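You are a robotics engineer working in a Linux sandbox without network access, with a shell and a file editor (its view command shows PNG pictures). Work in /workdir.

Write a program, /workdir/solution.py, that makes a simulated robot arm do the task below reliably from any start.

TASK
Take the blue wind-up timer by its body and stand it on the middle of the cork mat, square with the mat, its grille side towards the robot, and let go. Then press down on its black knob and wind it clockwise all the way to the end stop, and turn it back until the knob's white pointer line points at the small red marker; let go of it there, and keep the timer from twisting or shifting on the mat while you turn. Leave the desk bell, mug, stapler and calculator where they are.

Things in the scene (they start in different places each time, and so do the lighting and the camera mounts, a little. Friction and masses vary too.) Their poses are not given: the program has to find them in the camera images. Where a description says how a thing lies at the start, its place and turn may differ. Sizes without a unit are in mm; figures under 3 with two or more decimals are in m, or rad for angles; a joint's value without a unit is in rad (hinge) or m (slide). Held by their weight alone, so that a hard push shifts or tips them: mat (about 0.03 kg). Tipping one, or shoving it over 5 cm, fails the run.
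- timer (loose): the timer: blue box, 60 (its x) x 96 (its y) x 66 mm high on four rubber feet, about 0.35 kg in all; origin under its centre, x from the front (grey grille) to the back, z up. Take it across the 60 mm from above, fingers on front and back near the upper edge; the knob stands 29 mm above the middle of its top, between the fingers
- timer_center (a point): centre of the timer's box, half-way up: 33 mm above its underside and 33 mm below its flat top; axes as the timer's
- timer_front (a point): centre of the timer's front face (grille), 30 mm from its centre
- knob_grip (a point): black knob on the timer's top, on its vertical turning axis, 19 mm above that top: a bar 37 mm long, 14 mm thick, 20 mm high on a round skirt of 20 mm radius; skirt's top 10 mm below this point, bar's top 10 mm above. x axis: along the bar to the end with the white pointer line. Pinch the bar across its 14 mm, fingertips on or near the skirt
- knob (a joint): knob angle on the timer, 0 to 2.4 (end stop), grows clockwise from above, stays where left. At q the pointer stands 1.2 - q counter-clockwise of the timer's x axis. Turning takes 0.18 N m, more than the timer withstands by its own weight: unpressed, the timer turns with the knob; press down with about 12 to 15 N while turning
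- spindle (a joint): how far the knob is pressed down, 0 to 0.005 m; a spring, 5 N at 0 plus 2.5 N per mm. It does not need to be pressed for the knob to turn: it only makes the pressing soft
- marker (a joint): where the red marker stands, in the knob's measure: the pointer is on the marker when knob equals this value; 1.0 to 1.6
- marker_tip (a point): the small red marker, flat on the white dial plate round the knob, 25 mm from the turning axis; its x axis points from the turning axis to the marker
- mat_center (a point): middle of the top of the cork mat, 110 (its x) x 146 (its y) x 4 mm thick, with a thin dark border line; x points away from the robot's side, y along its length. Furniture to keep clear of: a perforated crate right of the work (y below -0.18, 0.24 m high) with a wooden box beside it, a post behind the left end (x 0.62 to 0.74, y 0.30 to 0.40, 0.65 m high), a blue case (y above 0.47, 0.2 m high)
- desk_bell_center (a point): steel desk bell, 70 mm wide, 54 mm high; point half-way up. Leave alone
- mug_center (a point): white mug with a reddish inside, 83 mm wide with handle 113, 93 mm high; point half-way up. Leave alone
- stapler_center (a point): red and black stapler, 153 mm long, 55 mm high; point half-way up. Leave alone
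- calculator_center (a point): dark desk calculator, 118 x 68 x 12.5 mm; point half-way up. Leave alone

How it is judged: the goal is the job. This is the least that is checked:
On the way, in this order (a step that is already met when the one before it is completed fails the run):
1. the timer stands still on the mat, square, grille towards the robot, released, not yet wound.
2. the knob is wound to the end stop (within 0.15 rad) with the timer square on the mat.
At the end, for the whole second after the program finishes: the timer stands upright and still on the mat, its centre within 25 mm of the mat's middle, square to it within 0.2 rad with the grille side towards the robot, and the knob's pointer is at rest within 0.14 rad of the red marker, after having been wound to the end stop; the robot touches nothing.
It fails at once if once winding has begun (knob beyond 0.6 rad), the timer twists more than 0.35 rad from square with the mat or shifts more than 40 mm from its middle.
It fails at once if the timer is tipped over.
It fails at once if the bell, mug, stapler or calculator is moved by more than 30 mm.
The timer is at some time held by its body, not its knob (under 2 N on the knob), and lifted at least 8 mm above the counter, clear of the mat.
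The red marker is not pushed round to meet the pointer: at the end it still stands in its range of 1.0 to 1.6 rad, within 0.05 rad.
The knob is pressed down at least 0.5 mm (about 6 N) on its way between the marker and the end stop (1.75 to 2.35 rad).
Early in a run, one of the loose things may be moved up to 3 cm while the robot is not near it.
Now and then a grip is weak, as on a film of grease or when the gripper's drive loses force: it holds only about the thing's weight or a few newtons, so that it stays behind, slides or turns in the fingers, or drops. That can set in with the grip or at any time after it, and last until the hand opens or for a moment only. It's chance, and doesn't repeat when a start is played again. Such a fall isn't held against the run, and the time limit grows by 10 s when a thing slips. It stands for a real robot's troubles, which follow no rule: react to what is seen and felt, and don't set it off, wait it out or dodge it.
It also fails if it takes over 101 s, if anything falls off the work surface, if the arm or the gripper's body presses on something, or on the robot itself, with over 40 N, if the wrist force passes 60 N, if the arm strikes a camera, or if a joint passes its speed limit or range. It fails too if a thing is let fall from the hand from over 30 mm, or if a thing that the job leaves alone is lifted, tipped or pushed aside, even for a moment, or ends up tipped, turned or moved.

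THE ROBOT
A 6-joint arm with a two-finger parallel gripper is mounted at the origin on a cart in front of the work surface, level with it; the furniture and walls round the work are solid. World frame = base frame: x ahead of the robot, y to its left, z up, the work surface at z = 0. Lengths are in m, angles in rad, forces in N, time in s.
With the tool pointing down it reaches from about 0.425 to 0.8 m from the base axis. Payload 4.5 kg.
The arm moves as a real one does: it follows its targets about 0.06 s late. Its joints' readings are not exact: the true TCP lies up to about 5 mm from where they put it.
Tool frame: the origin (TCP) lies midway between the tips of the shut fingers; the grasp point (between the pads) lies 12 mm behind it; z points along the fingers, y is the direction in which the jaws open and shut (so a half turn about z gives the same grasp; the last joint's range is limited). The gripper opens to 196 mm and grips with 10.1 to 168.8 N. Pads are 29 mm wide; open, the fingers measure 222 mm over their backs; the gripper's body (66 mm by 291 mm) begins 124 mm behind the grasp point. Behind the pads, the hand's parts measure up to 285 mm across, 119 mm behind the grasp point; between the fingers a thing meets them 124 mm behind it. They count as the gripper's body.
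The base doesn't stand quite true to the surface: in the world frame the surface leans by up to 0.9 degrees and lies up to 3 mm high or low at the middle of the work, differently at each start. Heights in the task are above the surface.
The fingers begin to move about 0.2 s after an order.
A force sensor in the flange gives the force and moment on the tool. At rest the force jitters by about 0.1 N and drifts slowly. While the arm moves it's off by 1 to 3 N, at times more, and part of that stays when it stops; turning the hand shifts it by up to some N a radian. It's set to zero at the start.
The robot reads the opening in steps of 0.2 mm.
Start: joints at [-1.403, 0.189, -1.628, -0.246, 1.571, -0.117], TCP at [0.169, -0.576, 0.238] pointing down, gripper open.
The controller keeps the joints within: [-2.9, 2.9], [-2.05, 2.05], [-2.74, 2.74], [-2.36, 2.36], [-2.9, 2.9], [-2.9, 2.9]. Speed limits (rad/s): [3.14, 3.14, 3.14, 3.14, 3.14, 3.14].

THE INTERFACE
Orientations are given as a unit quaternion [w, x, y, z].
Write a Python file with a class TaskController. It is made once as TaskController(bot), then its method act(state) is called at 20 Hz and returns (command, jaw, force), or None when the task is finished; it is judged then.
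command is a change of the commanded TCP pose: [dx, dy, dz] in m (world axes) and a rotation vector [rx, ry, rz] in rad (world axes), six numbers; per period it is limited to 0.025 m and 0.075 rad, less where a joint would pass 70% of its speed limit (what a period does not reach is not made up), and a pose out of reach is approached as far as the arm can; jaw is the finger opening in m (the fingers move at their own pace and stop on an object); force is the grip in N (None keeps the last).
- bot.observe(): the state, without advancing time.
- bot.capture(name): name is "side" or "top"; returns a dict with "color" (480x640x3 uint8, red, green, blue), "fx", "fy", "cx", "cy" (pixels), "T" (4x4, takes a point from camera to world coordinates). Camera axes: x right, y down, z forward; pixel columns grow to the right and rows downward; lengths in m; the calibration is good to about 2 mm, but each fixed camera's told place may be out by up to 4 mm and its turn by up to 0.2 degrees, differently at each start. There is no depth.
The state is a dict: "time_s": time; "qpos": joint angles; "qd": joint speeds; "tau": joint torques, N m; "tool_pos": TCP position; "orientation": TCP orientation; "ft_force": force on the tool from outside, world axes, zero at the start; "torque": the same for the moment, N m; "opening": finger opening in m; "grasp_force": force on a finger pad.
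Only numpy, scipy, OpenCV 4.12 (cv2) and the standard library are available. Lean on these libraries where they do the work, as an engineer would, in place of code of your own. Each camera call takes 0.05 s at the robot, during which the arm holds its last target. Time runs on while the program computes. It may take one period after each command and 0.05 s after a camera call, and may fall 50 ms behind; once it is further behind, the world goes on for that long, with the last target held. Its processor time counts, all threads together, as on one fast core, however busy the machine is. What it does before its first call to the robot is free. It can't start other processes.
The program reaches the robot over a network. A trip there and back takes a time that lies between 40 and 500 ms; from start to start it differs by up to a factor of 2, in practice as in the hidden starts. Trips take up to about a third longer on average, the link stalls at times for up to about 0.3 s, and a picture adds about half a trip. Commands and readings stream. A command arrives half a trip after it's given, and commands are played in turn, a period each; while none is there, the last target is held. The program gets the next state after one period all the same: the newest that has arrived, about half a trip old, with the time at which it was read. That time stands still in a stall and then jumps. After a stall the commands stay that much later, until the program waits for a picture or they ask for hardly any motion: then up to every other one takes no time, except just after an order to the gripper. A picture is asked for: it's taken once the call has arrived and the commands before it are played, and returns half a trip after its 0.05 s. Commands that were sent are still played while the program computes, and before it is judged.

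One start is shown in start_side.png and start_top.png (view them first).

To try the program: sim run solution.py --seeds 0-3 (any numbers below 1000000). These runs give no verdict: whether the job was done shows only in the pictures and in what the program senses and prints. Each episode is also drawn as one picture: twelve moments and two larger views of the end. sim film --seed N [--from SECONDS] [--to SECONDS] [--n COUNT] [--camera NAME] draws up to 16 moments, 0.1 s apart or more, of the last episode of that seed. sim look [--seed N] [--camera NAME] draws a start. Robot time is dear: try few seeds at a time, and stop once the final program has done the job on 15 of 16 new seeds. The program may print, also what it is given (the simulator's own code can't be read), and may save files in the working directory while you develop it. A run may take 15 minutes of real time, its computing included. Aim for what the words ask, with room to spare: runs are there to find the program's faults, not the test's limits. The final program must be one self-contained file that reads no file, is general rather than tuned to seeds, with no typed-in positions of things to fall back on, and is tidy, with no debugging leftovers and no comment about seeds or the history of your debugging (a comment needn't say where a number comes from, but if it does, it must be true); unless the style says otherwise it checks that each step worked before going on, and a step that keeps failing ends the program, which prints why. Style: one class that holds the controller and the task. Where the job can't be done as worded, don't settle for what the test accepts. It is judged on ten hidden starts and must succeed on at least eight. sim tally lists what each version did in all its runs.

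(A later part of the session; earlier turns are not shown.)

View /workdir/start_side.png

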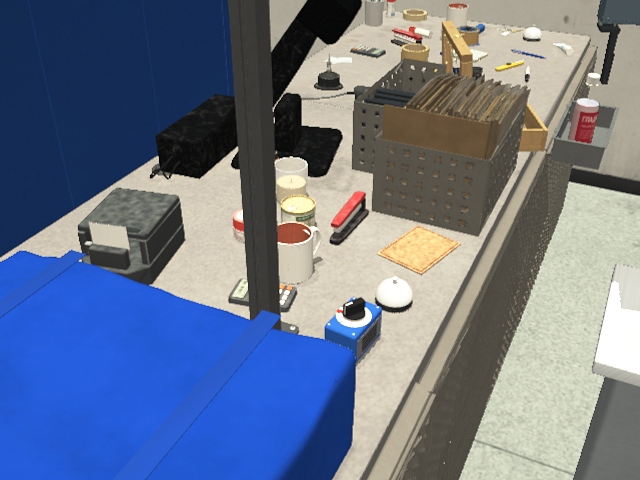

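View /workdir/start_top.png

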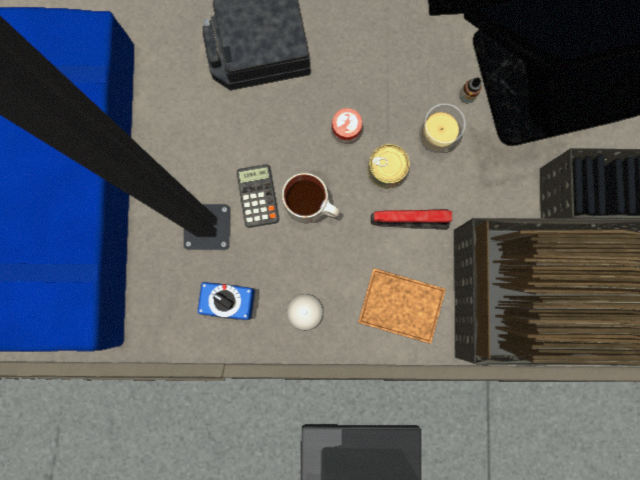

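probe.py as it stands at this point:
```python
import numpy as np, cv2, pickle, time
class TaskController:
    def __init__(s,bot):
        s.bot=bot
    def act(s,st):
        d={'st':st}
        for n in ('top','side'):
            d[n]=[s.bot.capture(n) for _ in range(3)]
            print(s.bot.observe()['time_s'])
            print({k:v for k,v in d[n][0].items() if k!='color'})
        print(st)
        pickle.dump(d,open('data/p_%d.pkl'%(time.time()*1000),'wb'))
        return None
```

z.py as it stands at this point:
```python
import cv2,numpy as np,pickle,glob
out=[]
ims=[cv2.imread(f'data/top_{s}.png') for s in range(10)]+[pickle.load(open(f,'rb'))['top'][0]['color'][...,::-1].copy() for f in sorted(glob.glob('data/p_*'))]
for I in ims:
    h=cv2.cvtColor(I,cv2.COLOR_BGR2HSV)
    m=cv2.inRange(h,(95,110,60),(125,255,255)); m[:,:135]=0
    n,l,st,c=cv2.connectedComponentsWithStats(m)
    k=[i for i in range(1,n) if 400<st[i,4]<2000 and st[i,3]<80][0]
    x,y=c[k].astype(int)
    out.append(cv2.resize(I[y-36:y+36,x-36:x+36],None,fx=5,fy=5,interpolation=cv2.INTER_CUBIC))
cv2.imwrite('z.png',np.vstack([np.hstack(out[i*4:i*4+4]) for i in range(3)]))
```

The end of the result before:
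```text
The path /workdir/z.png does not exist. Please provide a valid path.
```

```bash
cd /workdir; sed -i 's/; m\[:,:135\]=0/; m=cv2.morphologyEx(m,cv2.MORPH_CLOSE,np.ones((5,5)))/; s/400</300</' z.py; python3 z.py
```

View /workdir/z.png

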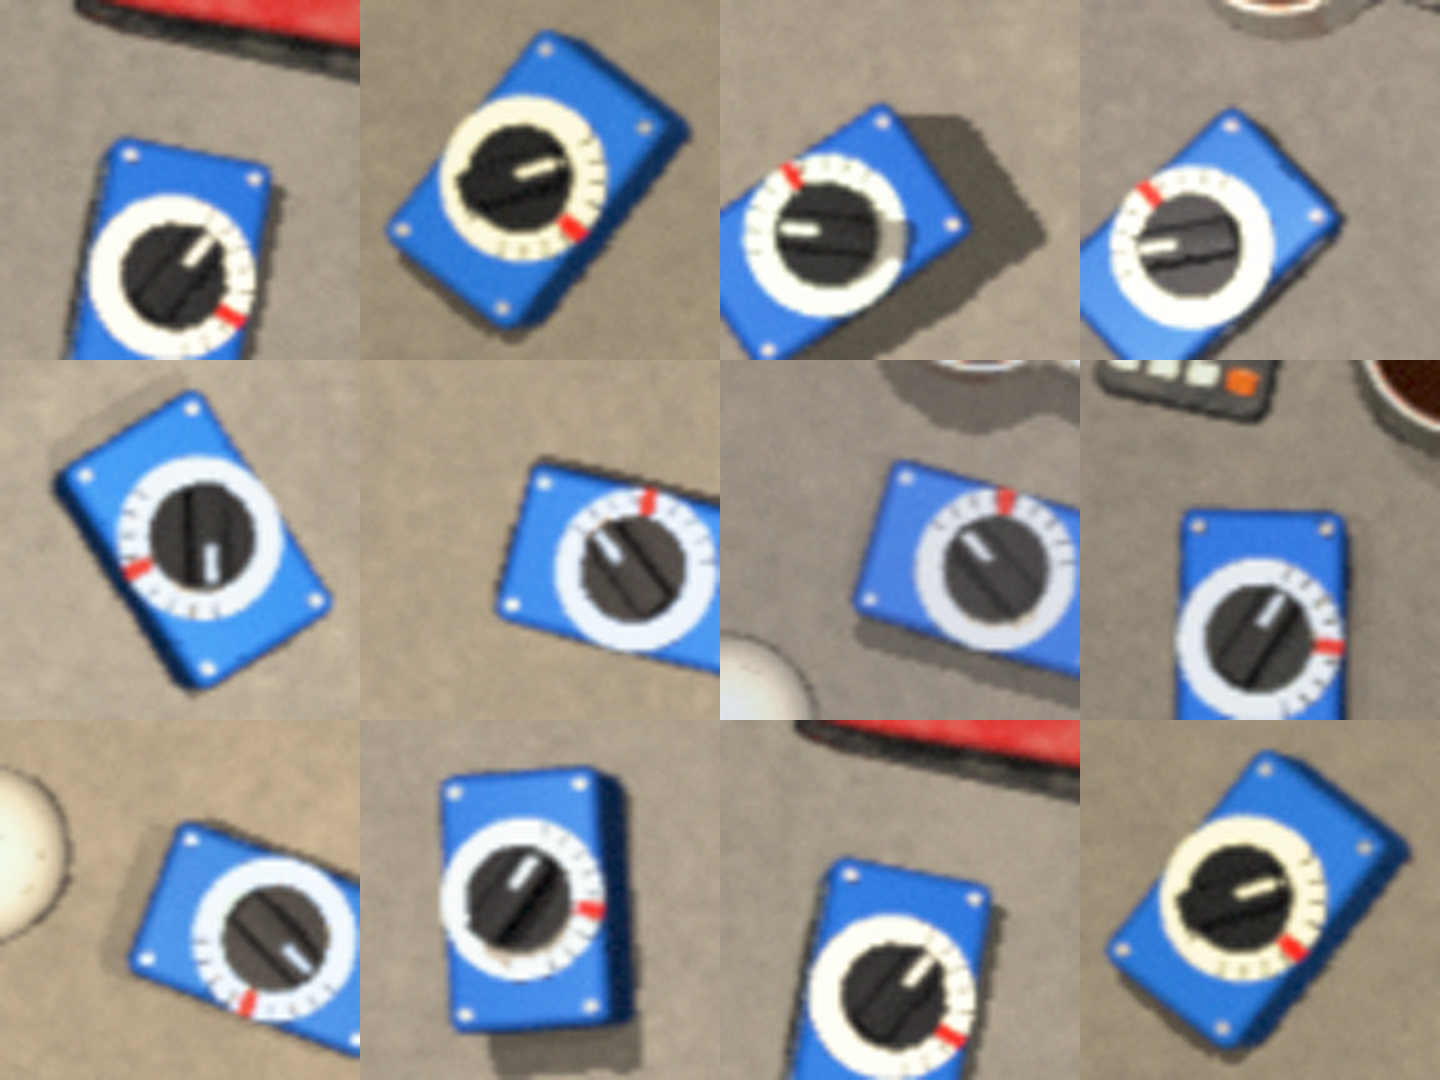

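```bash
cd /workdir; rm data/p_*; cat > probe.py <<'E'
import pickle, time
class TaskController:
    def __init__(s,bot):
        s.bot=bot
    def act(s,st):
        d={n:s.bot.capture(n) for n in ('top','side')}
        pickle.dump(d,open('data/last.pkl','wb'))
        return None
E
for s in 0 1 6 10 12; do sim run probe.py --seeds $s | head -1; mv data/last.pkl data/c_$s.pkl; done; sim film --seed 10 --n 2; sim film --seed 10 --camera x
cat > o.py <<'E'
import cv2,numpy as np,pickle
out=[]
for s in (0,1,6,10,12):
    c=pickle.load(open(f'data/c_{s}.pkl','rb'))['top']
    X,Y=np.meshgrid(np.arange(.85,.35,-.001),np.arange(.5,-.25,-.001),indexing='ij')
    P=np.stack([X,Y,0*X],-1); Q=(P-c['T'][:3,3])@c['T'][:3,:3]
    I=cv2.remap(c['color'][...,::-1],(c['fx']*Q[...,0]/Q[...,2]+c['cx']).astype('f4'),(c['fy']*Q[...,1]/Q[...,2]+c['cy']).astype('f4'),cv2.INTER_CUBIC)
    cv2.rectangle(I,(100,110),(200,230),(0,255,0))
    for x in range(4,9):
      for y in range(-2,6): cv2.circle(I,(500-y*100,850-x*100),2,(0,255,255),-1)
    out.append(I)
out.append(out[0]*0)
cv2.imwrite('z.png',np.vstack([np.hstack(out[i*2:i*2+2]) for i in range(3)]))
E
python3 o.py; ls pics
```

View /workdir/z.png

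```text
seed 0: ran (1.71 s)
seed 1: ran (1.77 s)
seed 6: ran (1.81 s)
seed 10: ran (1.66 s)
seed 12: ran (1.85 s)
picture: /workdir/pics/part_0_10.png
look_1.png
look_10.png
look_11.png
look_12.png
look_13.png
look_14.png
look_15.png
look_16.png
look_17.png
look_18.png
look_19.png
look_2.png
look_20.png
look_21.png
look_22.png
look_23.png
look_24.png
look_25.png
look_26.png
look_27.png
look_28.png
look_29.png
look_3.png
look_30.png
look_31.png
look_32.png
look_4.png
look_5.png
look_6.png
look_7.png
look_8.png
look_9.png
part_0_10.png
refused: cameras: side, top
```

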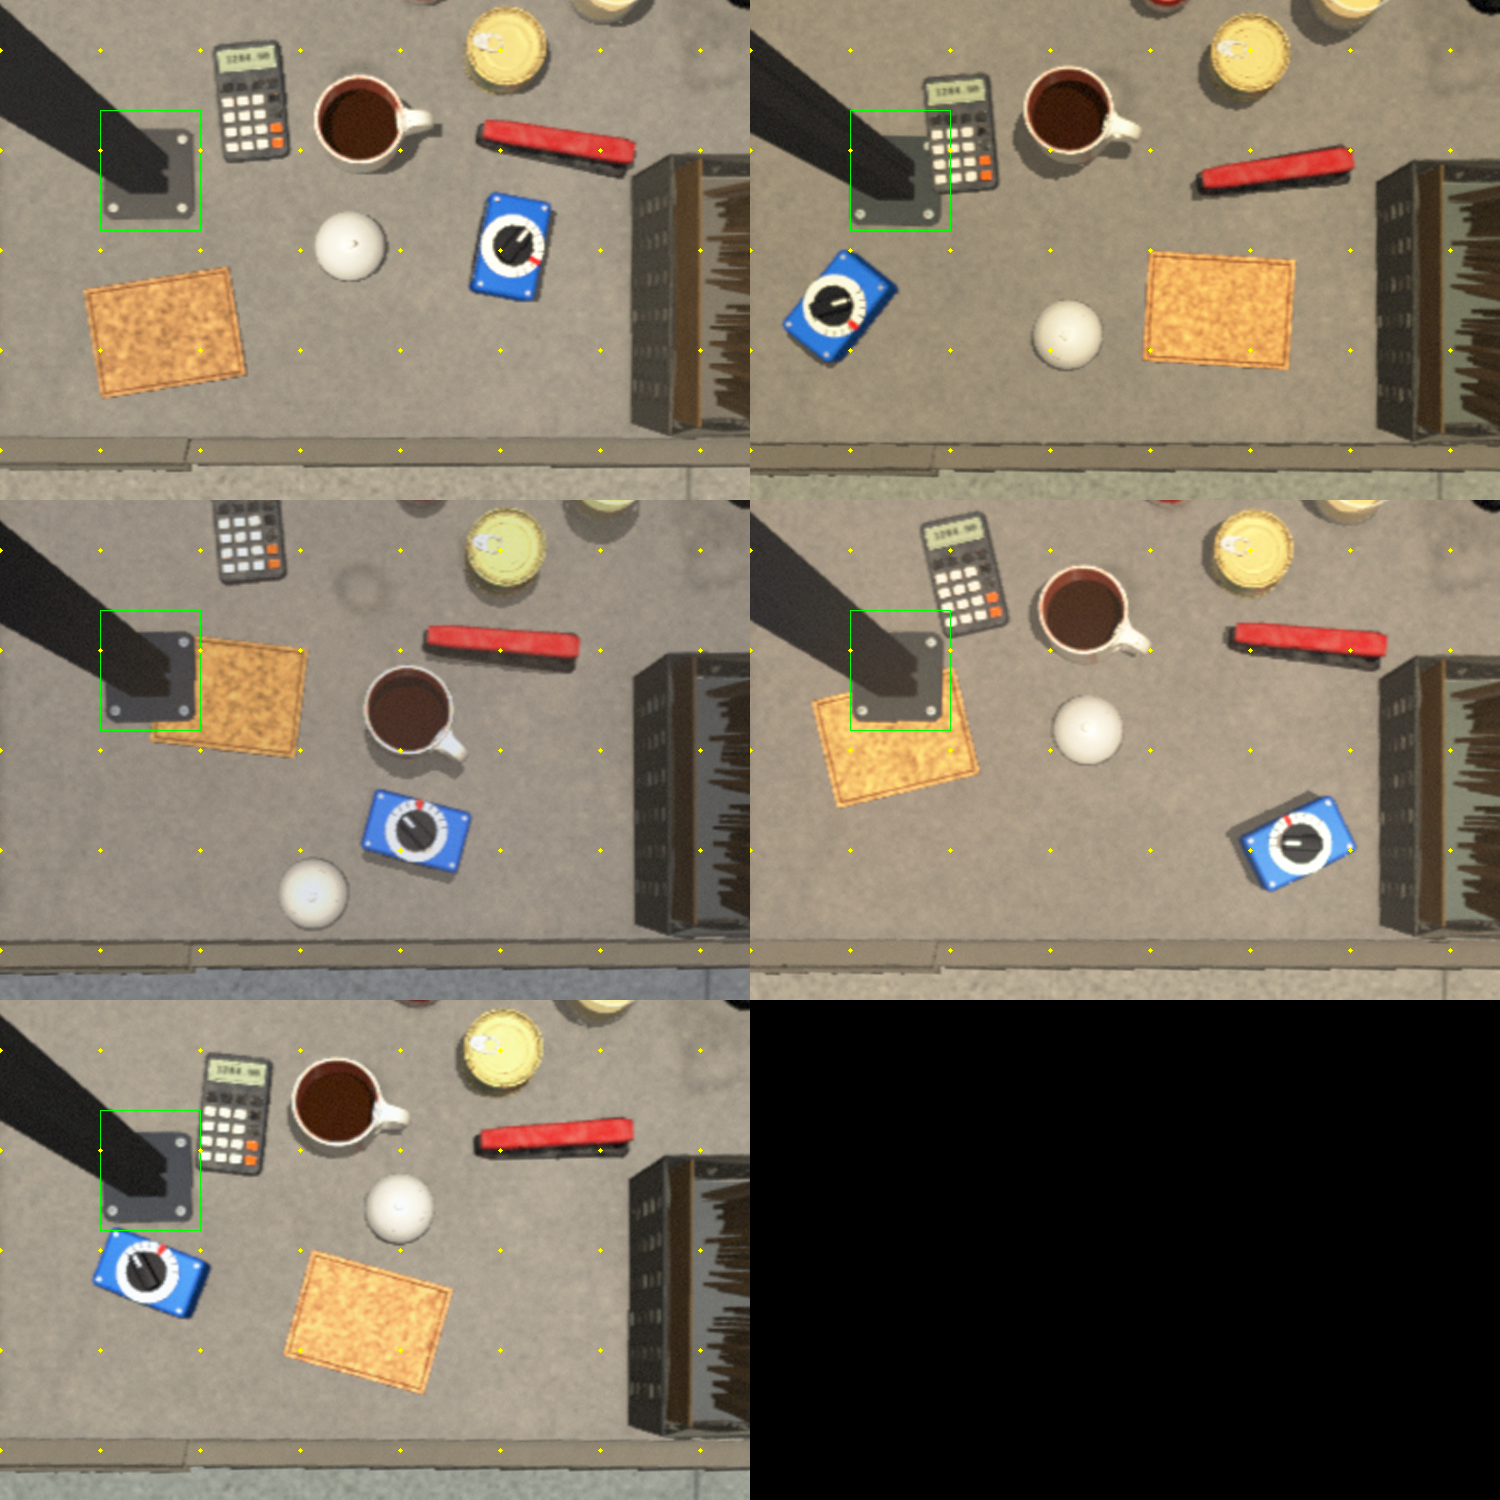

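```bash
cd /workdir; cat > probe2.py <<'E'
import pickle, numpy as np
from scipy.spatial.transform import Rotation as R
def rot(yaw,tilt=0): return R.from_euler('ZYX',[yaw,tilt,np.pi])
class TaskController:
    def __init__(s,bot):
        s.bot=bot; s.g=None; s.log=[]; s.pics=[]; s.jaw=.196
    def act(s,st):
        s.st=st
        if s.g is None:
            s.p=np.r_[st['tool_pos'],-1.286,0]; s.g=s.run()
        c=next(s.g,None)
        s.log.append((st,s.p.copy(),s.jaw))
        if c is None:
            pickle.dump((s.log,s.pics),open('data/explore.pkl','wb')); return None
        return c,s.jaw,20
    def move(s,*g):
        a=s.p.copy(); d=np.array(g)-a
        n=int(max(np.linalg.norm(d[:3])/.018,np.linalg.norm(d[3:])/.06)*1.57)+2
        for i in range(1,n+1):
            p=a+d*(1-np.cos(np.pi*i/n))/2
            c=np.r_[p[:3]-s.p[:3],(rot(*p[3:])*rot(*s.p[3:]).inv()).as_rotvec()]; s.p=p
            yield c
    def pic(s):
        for i in range(12): yield np.zeros(6)
        s.pics.append((s.st,s.bot.capture('top'),s.bot.capture('side')))
        print(s.st['time_s'],s.p,s.st['tool_pos'].round(4),s.st['qpos'].round(3),s.st['ft_force'].round(2),s.st['torque'].round(3))
    def run(s):
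        yield from s.move(.2,-.56,.36,-1.286,0)
        yield from s.move(.46,-.25,.36,-1.4,0)
        yield from s.move(.52,.12,.3,-1.57,0)
        s.jaw=.09
        yield from s.move(.52,.12,.13,-1.57,0)
        yield from s.pic()
        s.jaw=.03
        yield from s.move(.52,.12,.13,0,0)
        yield from s.pic()
        yield from s.move(.56,.12,.13,0,-.45)
        yield from s.pic()
        yield from s.move(.56,.2,.13,1.3,-.5)
        yield from s.pic()
        yield from s.move(.45,.25,.13,.3,0)
        yield from s.pic()
E
sim run probe2.py --seeds 1
```

```bash
cd /workdir; python3 -c "
import pickle,cv2,numpy as np
l,p=pickle.load(open('data/explore.pkl','rb'))
cv2.imwrite('z.png',np.vstack([np.hstack([a['color'],b['color']])[...,::-1] for _,a,b in p[:3]]))
cv2.imwrite('z2.png',np.vstack([np.hstack([a['color'],b['color']])[...,::-1] for _,a,b in p[3:]]))"
```

View /workdir/z.png

View /workdir/z2.png

```text
seed 1: ran (18.12 s)
  peaks (forces smoothed over 0.04 s; joint_speed as a share of its limit): {'wrist_N': 3.78, 'joint_speed': 0.7}
  printed:
    5.5917 [ 0.52  0.12  0.13 -1.57  0.  ] [0.52   0.1197 0.1304] [ 0.095  0.15  -2.063 -0.642  1.571  1.664] [-1.04  0.05  0.44] [ 0.021 -0.014 -0.03 ]
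    8.825 [0.52 0.12 0.13 0.   0.  ] [0.5201 0.1196 0.1306] [ 0.094  0.15  -2.063 -0.642  1.571  0.094] [1.64 7.   0.37] [ 0.045 -0.051  0.129]
    10.6417 [ 0.56  0.12  0.13  0.   -0.45] [0.5587 0.1196 0.1307] [ 0.114  0.337 -2.444 -1.637  1.523  0.104] [-0.06  6.75  1.72] [-0.002  1.048  0.113]
    13.55 [ 0.56  0.2   0.13  1.3  -0.5 ] [0.5584 0.1996 0.1301] [-0.022  0.27  -2.19  -1.016  2.033 -1.292] [-4.39  8.21  2.25] [-1.17   0.277  0.163]
    16.25 [0.45 0.25 0.13 0.3  0.  ] [0.4485 0.2497 0.1305] [ 0.37   0.108 -2.095 -0.611  1.572  0.07 ] [ 0.86  8.42 -0.37] [ 0.077 -0.09   0.144]
seed 1 drawn, picture: /workdir/pics/film_8_1.png
1 run
```

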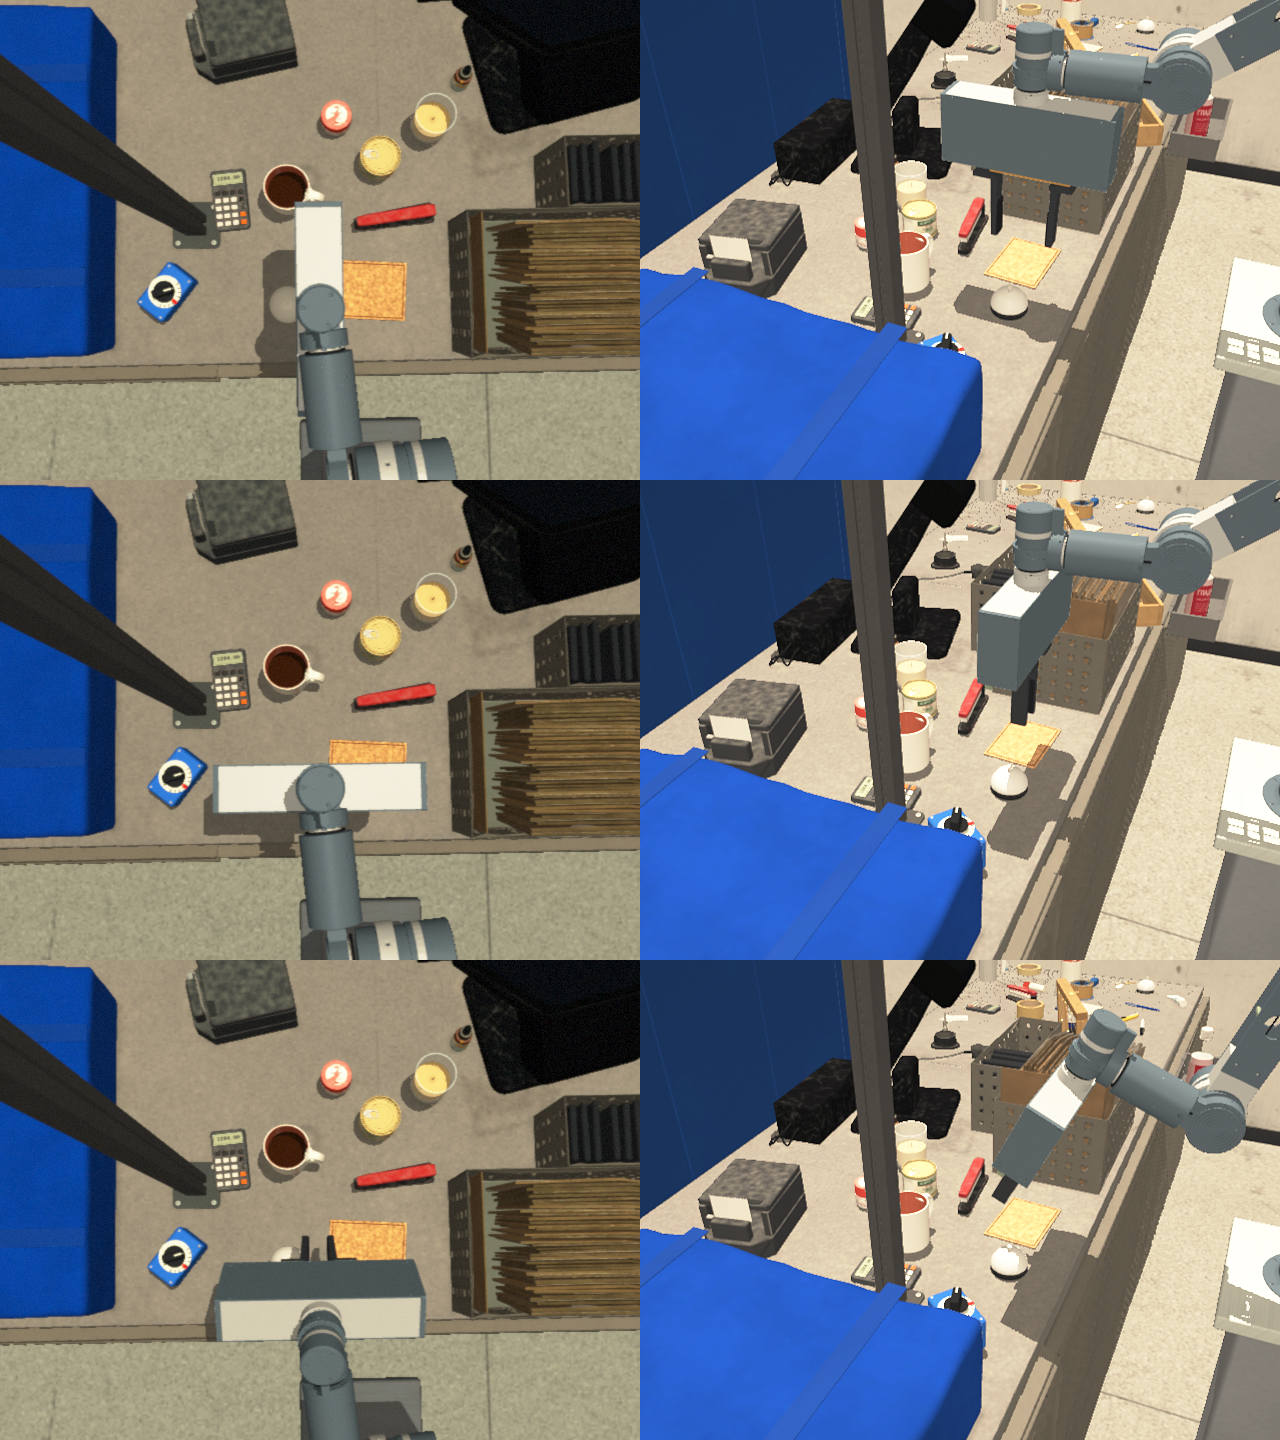

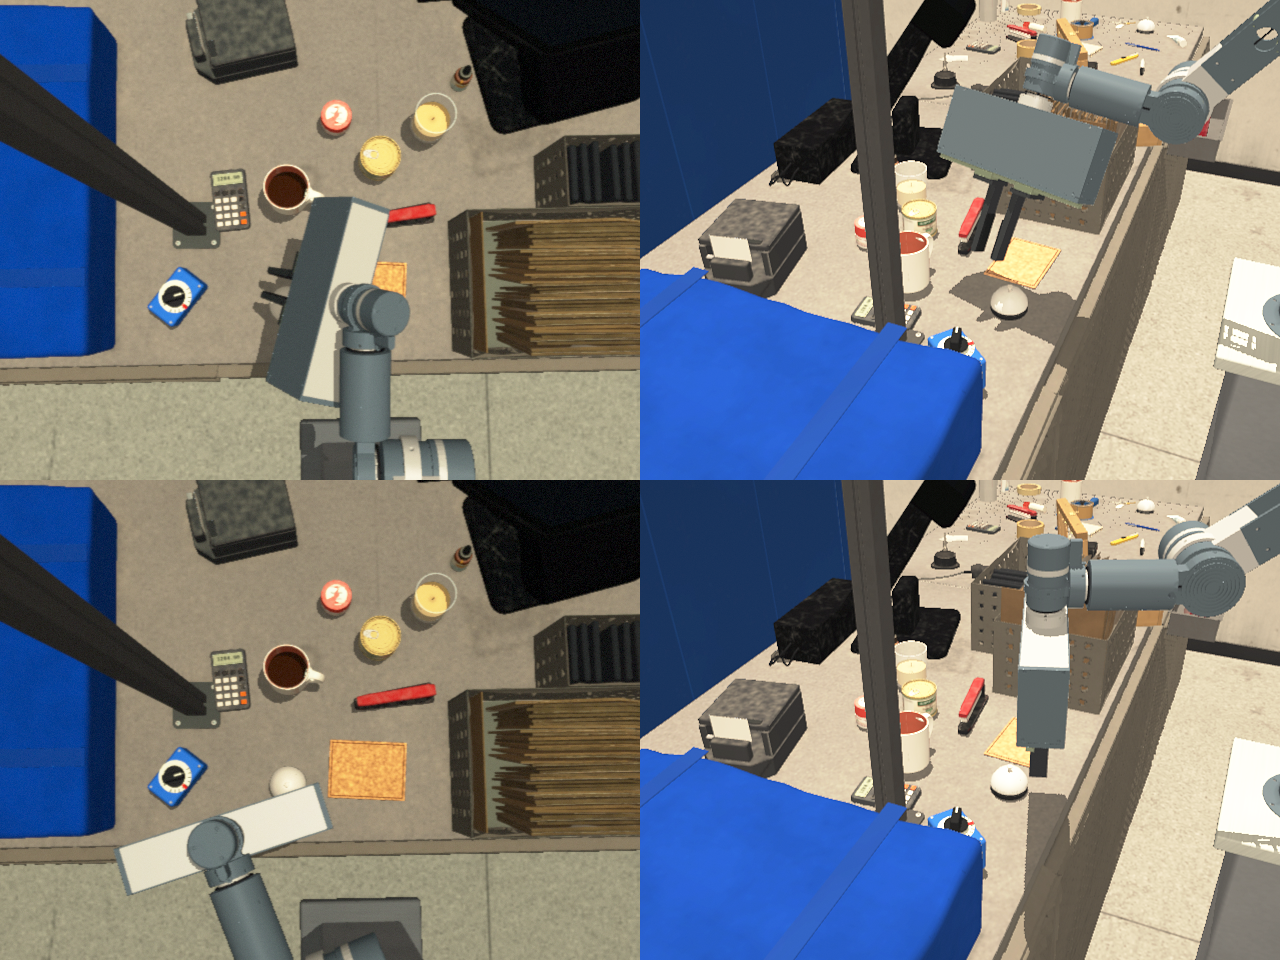

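```bash
cd /workdir; cat > k.py <<'E'
import pickle,numpy as np,cv2
from scipy.spatial.transform import Rotation as R
from scipy.optimize import least_squares
np.set_printoptions(precision=4,suppress=True,linewidth=160)
l,p=pickle.load(open('data/explore.pkl','rb'))
q=np.array([s['qpos'] for s,_,_ in l]);P=np.array([s['tool_pos'] for s,_,_ in l]);O=R.from_quat([s['orientation'] for s,_,_ in l],scalar_first=True)
a2=q[:,1];a3=a2-q[:,2];a4=a3+q[:,3]
Z=O.as_matrix()[:,:,2]
R1=R.from_euler('z',q[:,:1])
def f(x):
    v=np.c_[x[0]+x[1]*np.sin(a2)+x[2]*np.sin(a3)+x[3]*np.sin(a4),x[4]+0*a2,x[5]+x[1]*np.cos(a2)+x[2]*np.cos(a3)+x[3]*np.cos(a4)]
    return (R1.apply(v)+Z*x[6]-P).ravel()
r=least_squares(f,[0,.4,.3,.2,.07,.2,.3]);print(r.x,np.abs(r.fun).max())
for s5 in (1,-1):
  M=R1*R.from_euler('y',(a4-np.pi/2)[:,None])*R.from_euler('x',s5*(q[:,4:5]-np.pi/2))*R.from_euler('z',-q[:,5:])*R.from_euler('x',np.pi)
  print(s5,(M*O.inv()).magnitude().max())
for s,c,j in l[::3]: print('%.2f'%s['time_s'],c,s['tool_pos'],s['ft_force'].round(1),s['torque'].round(2),j,round(s['opening'],4))
I=np.hstack([p[4][1]['color'][190:380,430:640],p[4][2]['color'][70:260,330:540]])
c=pickle.load(open('data/c_1.pkl','rb'))
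I=np.hstack([c['top']['color'][190:380,430:640],c['side']['color'][60:250,350:560]])
cv2.imwrite('z.png',cv2.resize((255*(I[...,::-1]/255.)**.6).astype('u1'),None,fx=4,fy=4,interpolation=cv2.INTER_CUBIC))
E
python3 k.py
```

View /workdir/z.png

View /workdir/pics/film_8_1.png

```text
[-0.      0.3739  0.3106  0.2245  0.0701  0.2644  0.3176] 6.019518217215136e-11
1 6.758128876226999e-16
-1 0.9242492289090425
0.00 [ 0.169  -0.5752  0.2397 -1.286   0.    ] [ 0.1685 -0.5754  0.238 ] [0. 0. 0.] [0.01 0.01 0.  ] 0.196 0.1964
0.09 [ 0.1753 -0.5721  0.2643 -1.286   0.    ] [ 0.1685 -0.5754  0.238 ] [ 0.2 -0.5 -0.3] [-0.01 -0.   -0.01] 0.196 0.1964
0.24 [ 0.1862 -0.5668  0.3063 -1.286   0.    ] [ 0.1706 -0.5737  0.2469] [ 0.  -0.1 -3.4] [-0.07  0.07 -0.  ] 0.196 0.1964
0.37 [ 0.196  -0.5619  0.3447 -1.286   0.    ] [ 0.1771 -0.571   0.2723] [-0.9 -0.5 -2.8] [-0.    0.08  0.01] 0.196 0.196
0.53 [ 0.2   -0.56   0.36  -1.286  0.   ] [ 0.1876 -0.5661  0.313 ] [ 0.2  1.5 -0.4] [0.04 0.02 0.  ] 0.196 0.196
0.68 [ 0.2042 -0.555   0.36   -1.2878  0.    ] [ 0.1973 -0.5619  0.3521] [1.1 1.4 2.5] [ 0.09 -0.11  0.01] 0.196 0.196
0.82 [ 0.2165 -0.5403  0.36   -1.2932  0.    ] [ 0.2001 -0.5604  0.3627] [-0.3  1.   1.3] [0. 0. 0.] 0.196 0.196
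0.98 [ 0.2361 -0.5169  0.36   -1.3018  0.    ] [ 0.206  -0.5525  0.3594] [-1.1 -1.1 -0.4] [-0.15  0.13  0.01] 0.196 0.196
1.14 [ 0.2618 -0.4863  0.36   -1.3131  0.    ] [ 0.2214 -0.5348  0.3599] [-2.  -0.8 -0.8] [-0.12  0.09 -0.01] 0.196 0.196
1.27 [ 0.2919 -0.4504  0.36   -1.3263  0.    ] [ 0.2389 -0.5139  0.3601] [-0.4 -0.3  0.4] [-0.06  0.04 -0.  ] 0.196 0.196
1.43 [ 0.3245 -0.4116  0.36   -1.3406  0.    ] [ 0.2668 -0.4807  0.3602] [ 1.   0.5 -0.8] [-0.06  0.06 -0.  ] 0.196 0.196
1.59 [ 0.3574 -0.3723  0.36   -1.355   0.    ] [ 0.3009 -0.44    0.3603] [-1.2  1.3 -1.1] [-0.02  0.01 -0.  ] 0.196 0.196
1.72 [ 0.3885 -0.3352  0.36   -1.3687  0.    ] [ 0.3284 -0.4076  0.3605] [-0.8 -0.5 -0.3] [-0.02 -0.04 -0.01] 0.196 0.196
1.89 [ 0.4159 -0.3026  0.36   -1.3807  0.    ] [ 0.3666 -0.3623  0.3608] [-0.3  0.1  0.9] [ 0.06 -0.05 -0.  ] 0.196 0.196
2.04 [ 0.4377 -0.2766  0.36   -1.3902  0.    ] [ 0.3969 -0.3261  0.3608] [-0.1  0.5  0.4] [ 0.01 -0.15 -0.03] 0.196 0.196
2.19 [ 0.4526 -0.2589  0.36   -1.3967  0.    ] [ 0.4223 -0.2945  0.3608] [ 1.4  2.  -0.6] [ 0.14 -0.09  0.01] 0.196 0.196
2.33 [ 0.4595 -0.2506  0.36   -1.3998  0.    ] [ 0.4402 -0.2727  0.3607] [0.5 0.8 0.1] [ 0.12 -0.12 -0.01] 0.196 0.196
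2.49 [ 0.4605 -0.247   0.3595 -1.4014  0.    ] [ 0.4547 -0.2552  0.3606] [ 0.4  1.8 -0.2] [ 0.14 -0.13 -0.02] 0.196 0.196
2.64 [ 0.463  -0.2317  0.357  -1.4084  0.    ] [ 0.4597 -0.25    0.3605] [0.2 0.4 0.2] [-0.01 -0.08 -0.01] 0.196 0.196
2.78 [ 0.4674 -0.2043  0.3526 -1.421   0.    ] [ 0.4612 -0.2453  0.3595] [-0.8 -1.5  0.9] [-0.21  0.02 -0.02] 0.196 0.196
2.94 [ 0.4735 -0.1669  0.3465 -1.4382  0.    ] [ 0.4643 -0.2257  0.3562] [-1.7 -1.7  0.6] [-0.15 -0.   -0.  ] 0.196 0.196
3.09 [ 0.4807 -0.1222  0.3393 -1.4587  0.    ] [ 0.4692 -0.1954  0.3514] [-1.1 -1.1 -1.5] [-0.12 -0.01 -0.  ] 0.196 0.196
3.23 [ 0.4887 -0.0733  0.3313 -1.4812  0.    ] [ 0.4753 -0.1581  0.3454] [-0.  -1.  -1.4] [-0.07 -0.   -0.01] 0.196 0.196
3.38 [ 0.4967 -0.0238  0.3233 -1.5039  0.    ] [ 0.4827 -0.1121  0.338 ] [-1.2 -2.2 -0.4] [-0.04 -0.   -0.01] 0.196 0.196
3.53 [ 0.5042  0.0227  0.3158 -1.5253  0.    ] [ 0.4906 -0.0628  0.3301] [-2.9 -0.3 -1.5] [ 0.03 -0.05 -0.02] 0.196 0.196
3.67 [ 0.5107  0.0628  0.3093 -1.5437  0.    ] [ 0.4977 -0.019   0.324 ] [-1.4  0.1 -0.6] [ 0.02 -0.04 -0.01] 0.196 0.196
3.83 [ 0.5158  0.0938  0.3042 -1.558   0.    ] [0.5058 0.0317 0.3157] [-1.   0.5 -0.1] [ 0.13 -0.05 -0.03] 0.196 0.196
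3.98 [ 0.5189  0.1133  0.3011 -1.5669  0.    ] [0.5114 0.0701 0.3085] [-1.7  1.4 -0.6] [ 0.17 -0.03 -0.01] 0.196 0.196
4.14 [ 0.52  0.12  0.3  -1.57  0.  ] [0.5162 0.1    0.3036] [-0.8  1.7  0.2] [ 0.18 -0.03 -0.01] 0.196 0.196
4.28 [ 0.52    0.12    0.2857 -1.57    0.    ] [0.5187 0.1149 0.3012] [-0.6  1.2 -0.3] [ 0.18 -0.05 -0.03] 0.09 0.196
4.44 [ 0.52    0.12    0.2475 -1.57    0.    ] [0.5204 0.1197 0.2998] [-1.5 -1.3  3.1] [-0.03 -0.02 -0.03] 0.09 0.196
4.55 [ 0.52    0.12    0.1984 -1.57    0.    ] [0.5212 0.1198 0.2879] [-0.1  0.2  3.9] [ 0.   -0.02 -0.01] 0.09 0.196
4.73 [ 0.52    0.12    0.1549 -1.57    0.    ] [0.521  0.1198 0.2391] [-0.7 -0.5  2. ] [ 0.01  0.01 -0.  ] 0.09 0.1647
4.89 [ 0.52    0.12    0.1316 -1.57    0.    ] [0.5205 0.1197 0.1866] [-1.2 -0.5 -1.5] [-0.01 -0.01 -0.03] 0.09 0.1299
5.03 [ 0.52  0.12  0.13 -1.57  0.  ] [0.5199 0.1197 0.1486] [-1.6 -0.8 -1.9] [-0.01 -0.03 -0.01] 0.09 0.0985
5.18 [ 0.52  0.12  0.13 -1.57  0.  ] [0.5195 0.1197 0.1306] [-1.5 -0.1 -1.7] [-0.   -0.   -0.02] 0.09 0.0904
5.33 [ 0.52  0.12  0.13 -1.57  0.  ] [0.52   0.1197 0.1304] [-1.4  0.4  0.2] [-0.01 -0.04 -0.02] 0.09 0.09
5.47 [ 0.52  0.12  0.13 -1.57  0.  ] [0.52   0.1197 0.1304] [-1.6  0.   0.2] [ 0.   -0.02 -0.01] 0.09 0.09
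6.15 [ 0.52    0.12    0.13   -1.5616  0.    ] [0.52   0.1197 0.1304] [-1.5 -0.   0.6] [ 0.01 -0.03 -0.03] 0.03 0.09
6.29 [ 0.52    0.12    0.13   -1.5182  0.    ] [0.5201 0.1196 0.1305] [-1.6  0.3  0.5] [-0.   -0.02 -0.03] 0.03 0.09
6.44 [ 0.52    0.12    0.13   -1.4397  0.    ] [0.5201 0.1196 0.1306] [-1.1  0.2  0.2] [-0.01 -0.01 -0.02] 0.03 0.0885
6.58 [ 0.52    0.12    0.13   -1.3298  0.    ] [0.5201 0.1196 0.1306] [-0.7 -0.1  0.2] [-0.01 -0.03 -0.01] 0.03 0.0624
6.73 [ 0.52    0.12    0.13   -1.1939  0.    ] [0.5201 0.1196 0.1306] [-0.8 -0.8  0.5] [ 0.   -0.02 -0.01] 0.03 0.0337
6.88 [ 0.52    0.12    0.13   -1.0385  0.    ] [0.5201 0.1196 0.1306] [0.5 0.5 0.2] [ 0.01 -0.05 -0.  ] 0.03 0.0302
7.05 [ 0.52    0.12    0.13   -0.8709  0.    ] [0.5201 0.1196 0.1306] [ 1.7  0.5 -0.7] [ 0.01 -0.03  0.02] 0.03 0.03
7.19 [ 0.52    0.12    0.13   -0.6991  0.    ] [0.5201 0.1196 0.1306] [ 0.8  1.6 -0. ] [ 0.02 -0.04  0.01] 0.03 0.03
7.34 [ 0.52    0.12    0.13   -0.5315  0.    ] [0.5201 0.1196 0.1306] [1.5 2.5 0.4] [ 0.01 -0.03  0.05] 0.03 0.03
7.50 [ 0.52    0.12    0.13   -0.3761  0.    ] [0.5201 0.1196 0.1306] [2.2 3.4 1. ] [ 0.02 -0.04  0.06] 0.03 0.03
7.65 [ 0.52    0.12    0.13   -0.2402  0.    ] [0.5201 0.1196 0.1306] [2.5 3.4 0.3] [ 0.02 -0.04  0.08] 0.03 0.03
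7.79 [ 0.52    0.12    0.13   -0.1303  0.    ] [0.5201 0.1196 0.1306] [2.2 4.6 0.7] [ 0.04 -0.04  0.09] 0.03 0.03
7.95 [ 0.52    0.12    0.13   -0.0518  0.    ] [0.5201 0.1196 0.1306] [3.4 5.6 0.8] [ 0.02 -0.07  0.11] 0.03 0.03
8.06 [ 0.52    0.12    0.13   -0.0084  0.    ] [0.5201 0.1196 0.1306] [1.4 7.6 0.5] [ 0.05 -0.04  0.13] 0.03 0.03
8.21 [0.52 0.12 0.13 0.   0.  ] [0.5201 0.1196 0.1306] [ 2.1  7.5 -0.4] [ 0.04 -0.05  0.12] 0.03 0.03
8.40 [0.52 0.12 0.13 0.   0.  ] [0.5201 0.1196 0.1306] [2.2 7.  0.4] [ 0.04 -0.03  0.11] 0.03 0.03
8.55 [0.52 0.12 0.13 0.   0.  ] [0.5201 0.1196 0.1306] [2.  7.3 0.5] [ 0.04 -0.05  0.12] 0.03 0.03
8.68 [0.52 0.12 0.13 0.   0.  ] [0.5201 0.1196 0.1306] [1.8 7.1 0.3] [ 0.04 -0.05  0.13] 0.03 0.03
8.82 [ 0.5206  0.12    0.13    0.     -0.0065] [0.5201 0.1196 0.1306] [1.6 7.  0.4] [ 0.04 -0.05  0.13] 0.03 0.03
9.54 [ 0.5286  0.12    0.13    0.     -0.0972] [0.5201 0.1196 0.1306] [ 1.9  7.3 -0.1] [ 0.04 -0.02  0.11] 0.03 0.03
9.65 [ 0.5424  0.12    0.13    0.     -0.2521] [0.5223 0.1195 0.1309] [3.5 6.6 0.7] [ 0.05 -0.1   0.13] 0.03 0.03
9.84 [ 0.555   0.12    0.13    0.     -0.3934] [0.5357 0.1192 0.1321] [1.8 6.9 2.9] [0.03 0.24 0.11] 0.03 0.03
9.98 [ 0.56  0.12  0.13  0.   -0.45] [0.5469 0.1193 0.132 ] [0.4 7.7 1.2] [0.   0.7  0.12] 0.03 0.03
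10.14 [ 0.56  0.12  0.13  0.   -0.45] [0.5567 0.1191 0.1316] [-0.3  6.4  2.9] [-0.01  1.01  0.12] 0.03 0.03
10.29 [ 0.56  0.12  0.13  0.   -0.45] [0.5589 0.1191 0.131 ] [-0.   6.9  1.4] [-0.01  1.07  0.11] 0.03 0.03
10.43 [ 0.56  0.12  0.13  0.   -0.45] [0.5589 0.1193 0.131 ] [-0.1  7.   2.4] [-0.01  1.06  0.12] 0.03 0.03
10.57 [ 0.56  0.12  0.13  0.   -0.45] [0.5588 0.1195 0.1309] [-0.4  7.   1.8] [0.01 1.05 0.12] 0.03 0.03
11.23 [ 0.56    0.1214  0.13    0.0221 -0.4509] [0.5585 0.1196 0.1302] [0.1 6.8 1.9] [-0.01  1.04  0.13] 0.03 0.03
11.41 [ 0.56    0.1254  0.13    0.0871 -0.4533] [0.5584 0.1198 0.1302] [0.3 6.9 1.4] [-0.03  1.04  0.1 ] 0.03 0.03
11.55 [ 0.56    0.1317  0.13    0.1904 -0.4573] [0.5584 0.1226 0.1302] [-0.1  7.2  2.4] [-0.05  1.04  0.1 ] 0.03 0.03
11.71 [ 0.56    0.14    0.13    0.325  -0.4625] [0.5584 0.1268 0.1302] [-0.6  6.6  1.4] [-0.13  1.07  0.1 ] 0.03 0.03
11.84 [ 0.56    0.1496  0.13    0.4818 -0.4685] [0.5584 0.1329 0.1302] [-1.1  6.3  2.5] [-0.24  1.09  0.11] 0.03 0.03
12.01 [ 0.56   0.16   0.13   0.65  -0.475] [0.5576 0.1424 0.1289] [-0.3  6.5  1.5] [-0.42  1.05  0.13] 0.03 0.03
12.16 [ 0.56    0.1704  0.13    0.8182 -0.4815] [0.5576 0.1523 0.1286] [-1.4  8.3  1.3] [-0.6   0.98  0.15] 0.03 0.03
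12.30 [ 0.56    0.18    0.13    0.975  -0.4875] [0.5576 0.1621 0.1286] [-1.9  8.2  2.9] [-0.75  0.85  0.14] 0.03 0.03
12.45 [ 0.56    0.1883  0.13    1.1096 -0.4927] [0.5576 0.1723 0.1285] [-2.7  8.3  2.4] [-0.91  0.73  0.16] 0.03 0.03
12.61 [ 0.56    0.1946  0.13    1.2129 -0.4967] [0.5576 0.1822 0.1285] [-3.6  8.7  2.4] [-1.02  0.55  0.16] 0.03 0.03
12.76 [ 0.56    0.1986  0.13    1.2779 -0.4991] [0.5576 0.19   0.1285] [-4.9  8.1  3. ] [-1.09  0.42  0.16] 0.03 0.03
12.91 [ 0.56  0.2   0.13  1.3  -0.5 ] [0.5577 0.1956 0.1285] [-3.3  8.1  1.7] [-1.12  0.3   0.14] 0.03 0.03
13.04 [ 0.56  0.2   0.13  1.3  -0.5 ] [0.5579 0.1982 0.1285] [-4.3  8.   2.6] [-1.14  0.24  0.13] 0.03 0.03
13.20 [ 0.56  0.2   0.13  1.3  -0.5 ] [0.5581 0.1993 0.1292] [-5.1  7.6  2.4] [-1.17  0.26  0.15] 0.03 0.03
13.36 [ 0.56  0.2   0.13  1.3  -0.5 ] [0.5583 0.1994 0.1297] [-4.6  8.   2.4] [-1.17  0.26  0.16] 0.03 0.03
13.50 [ 0.56  0.2   0.13  1.3  -0.5 ] [0.5584 0.1995 0.13  ] [-4.7  8.1  2.5] [-1.17  0.25  0.17] 0.03 0.03
14.19 [ 0.5575  0.2011  0.13    1.2771 -0.4885] [0.5585 0.1996 0.1302] [-4.7  8.3  2.4] [-1.18  0.27  0.15] 0.03 0.03
14.34 [ 0.5501  0.2045  0.13    1.2104 -0.4552] [0.5583 0.2001 0.1305] [-4.   7.7  2.2] [-1.21  0.19  0.11] 0.03 0.03
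14.47 [ 0.5387  0.2097  0.13    1.1061 -0.403 ] [0.5554 0.2014 0.1306] [-4.   8.2  1.4] [-1.2   0.24  0.11] 0.03 0.03
14.64 [ 0.5241  0.2163  0.13    0.9737 -0.3368] [0.5463 0.2056 0.1306] [-3.8  8.3  2.9] [-1.07  0.34  0.14] 0.03 0.03
14.80 [ 0.5078  0.2237  0.13    0.8253 -0.2627] [0.5336 0.2113 0.1305] [-2.9  8.6  1.6] [-0.87  0.4   0.17] 0.03 0.03
14.95 [ 0.4912  0.2313  0.13    0.6747 -0.1873] [0.5189 0.2185 0.131 ] [-2.6  8.6  1.3] [-0.59  0.41  0.17] 0.03 0.03
15.08 [ 0.4759  0.2382  0.13    0.5355 -0.1178] [0.5033 0.2251 0.1302] [-2.1  8.9  1.7] [-0.38  0.46  0.18] 0.03 0.03
15.24 [ 0.4633  0.244   0.13    0.4206 -0.0603] [0.486  0.2331 0.1302] [-0.8 10.3  0.4] [-0.14  0.35  0.19] 0.03 0.03
15.38 [ 0.4545  0.248   0.13    0.3405 -0.0203] [0.4719 0.2395 0.1303] [0.8 8.9 0.7] [-0.02  0.22  0.16] 0.03 0.03
15.53 [ 0.4503  0.2499  0.13    0.3026 -0.0013] [0.4599 0.245  0.1303] [ 0.5 10.1  0. ] [0.08 0.08 0.14] 0.03 0.03
15.69 [0.45 0.25 0.13 0.3  0.  ] [0.4515 0.2486 0.1302] [ 1.2 10.2 -0.3] [0.21 0.   0.12] 0.03 0.03
15.85 [0.45 0.25 0.13 0.3  0.  ] [0.4486 0.2496 0.1304] [ 1.2  9.1 -0. ] [ 0.1  -0.06  0.14] 0.03 0.03
16.00 [0.45 0.25 0.13 0.3  0.  ] [0.4485 0.2497 0.1304] [ 0.9  8.4 -0.5] [ 0.08 -0.08  0.14] 0.03 0.03
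16.15 [0.45 0.25 0.13 0.3  0.  ] [0.4485 0.2497 0.1304] [ 1.3  8.7 -0.3] [ 0.07 -0.09  0.15] 0.03 0.03
```

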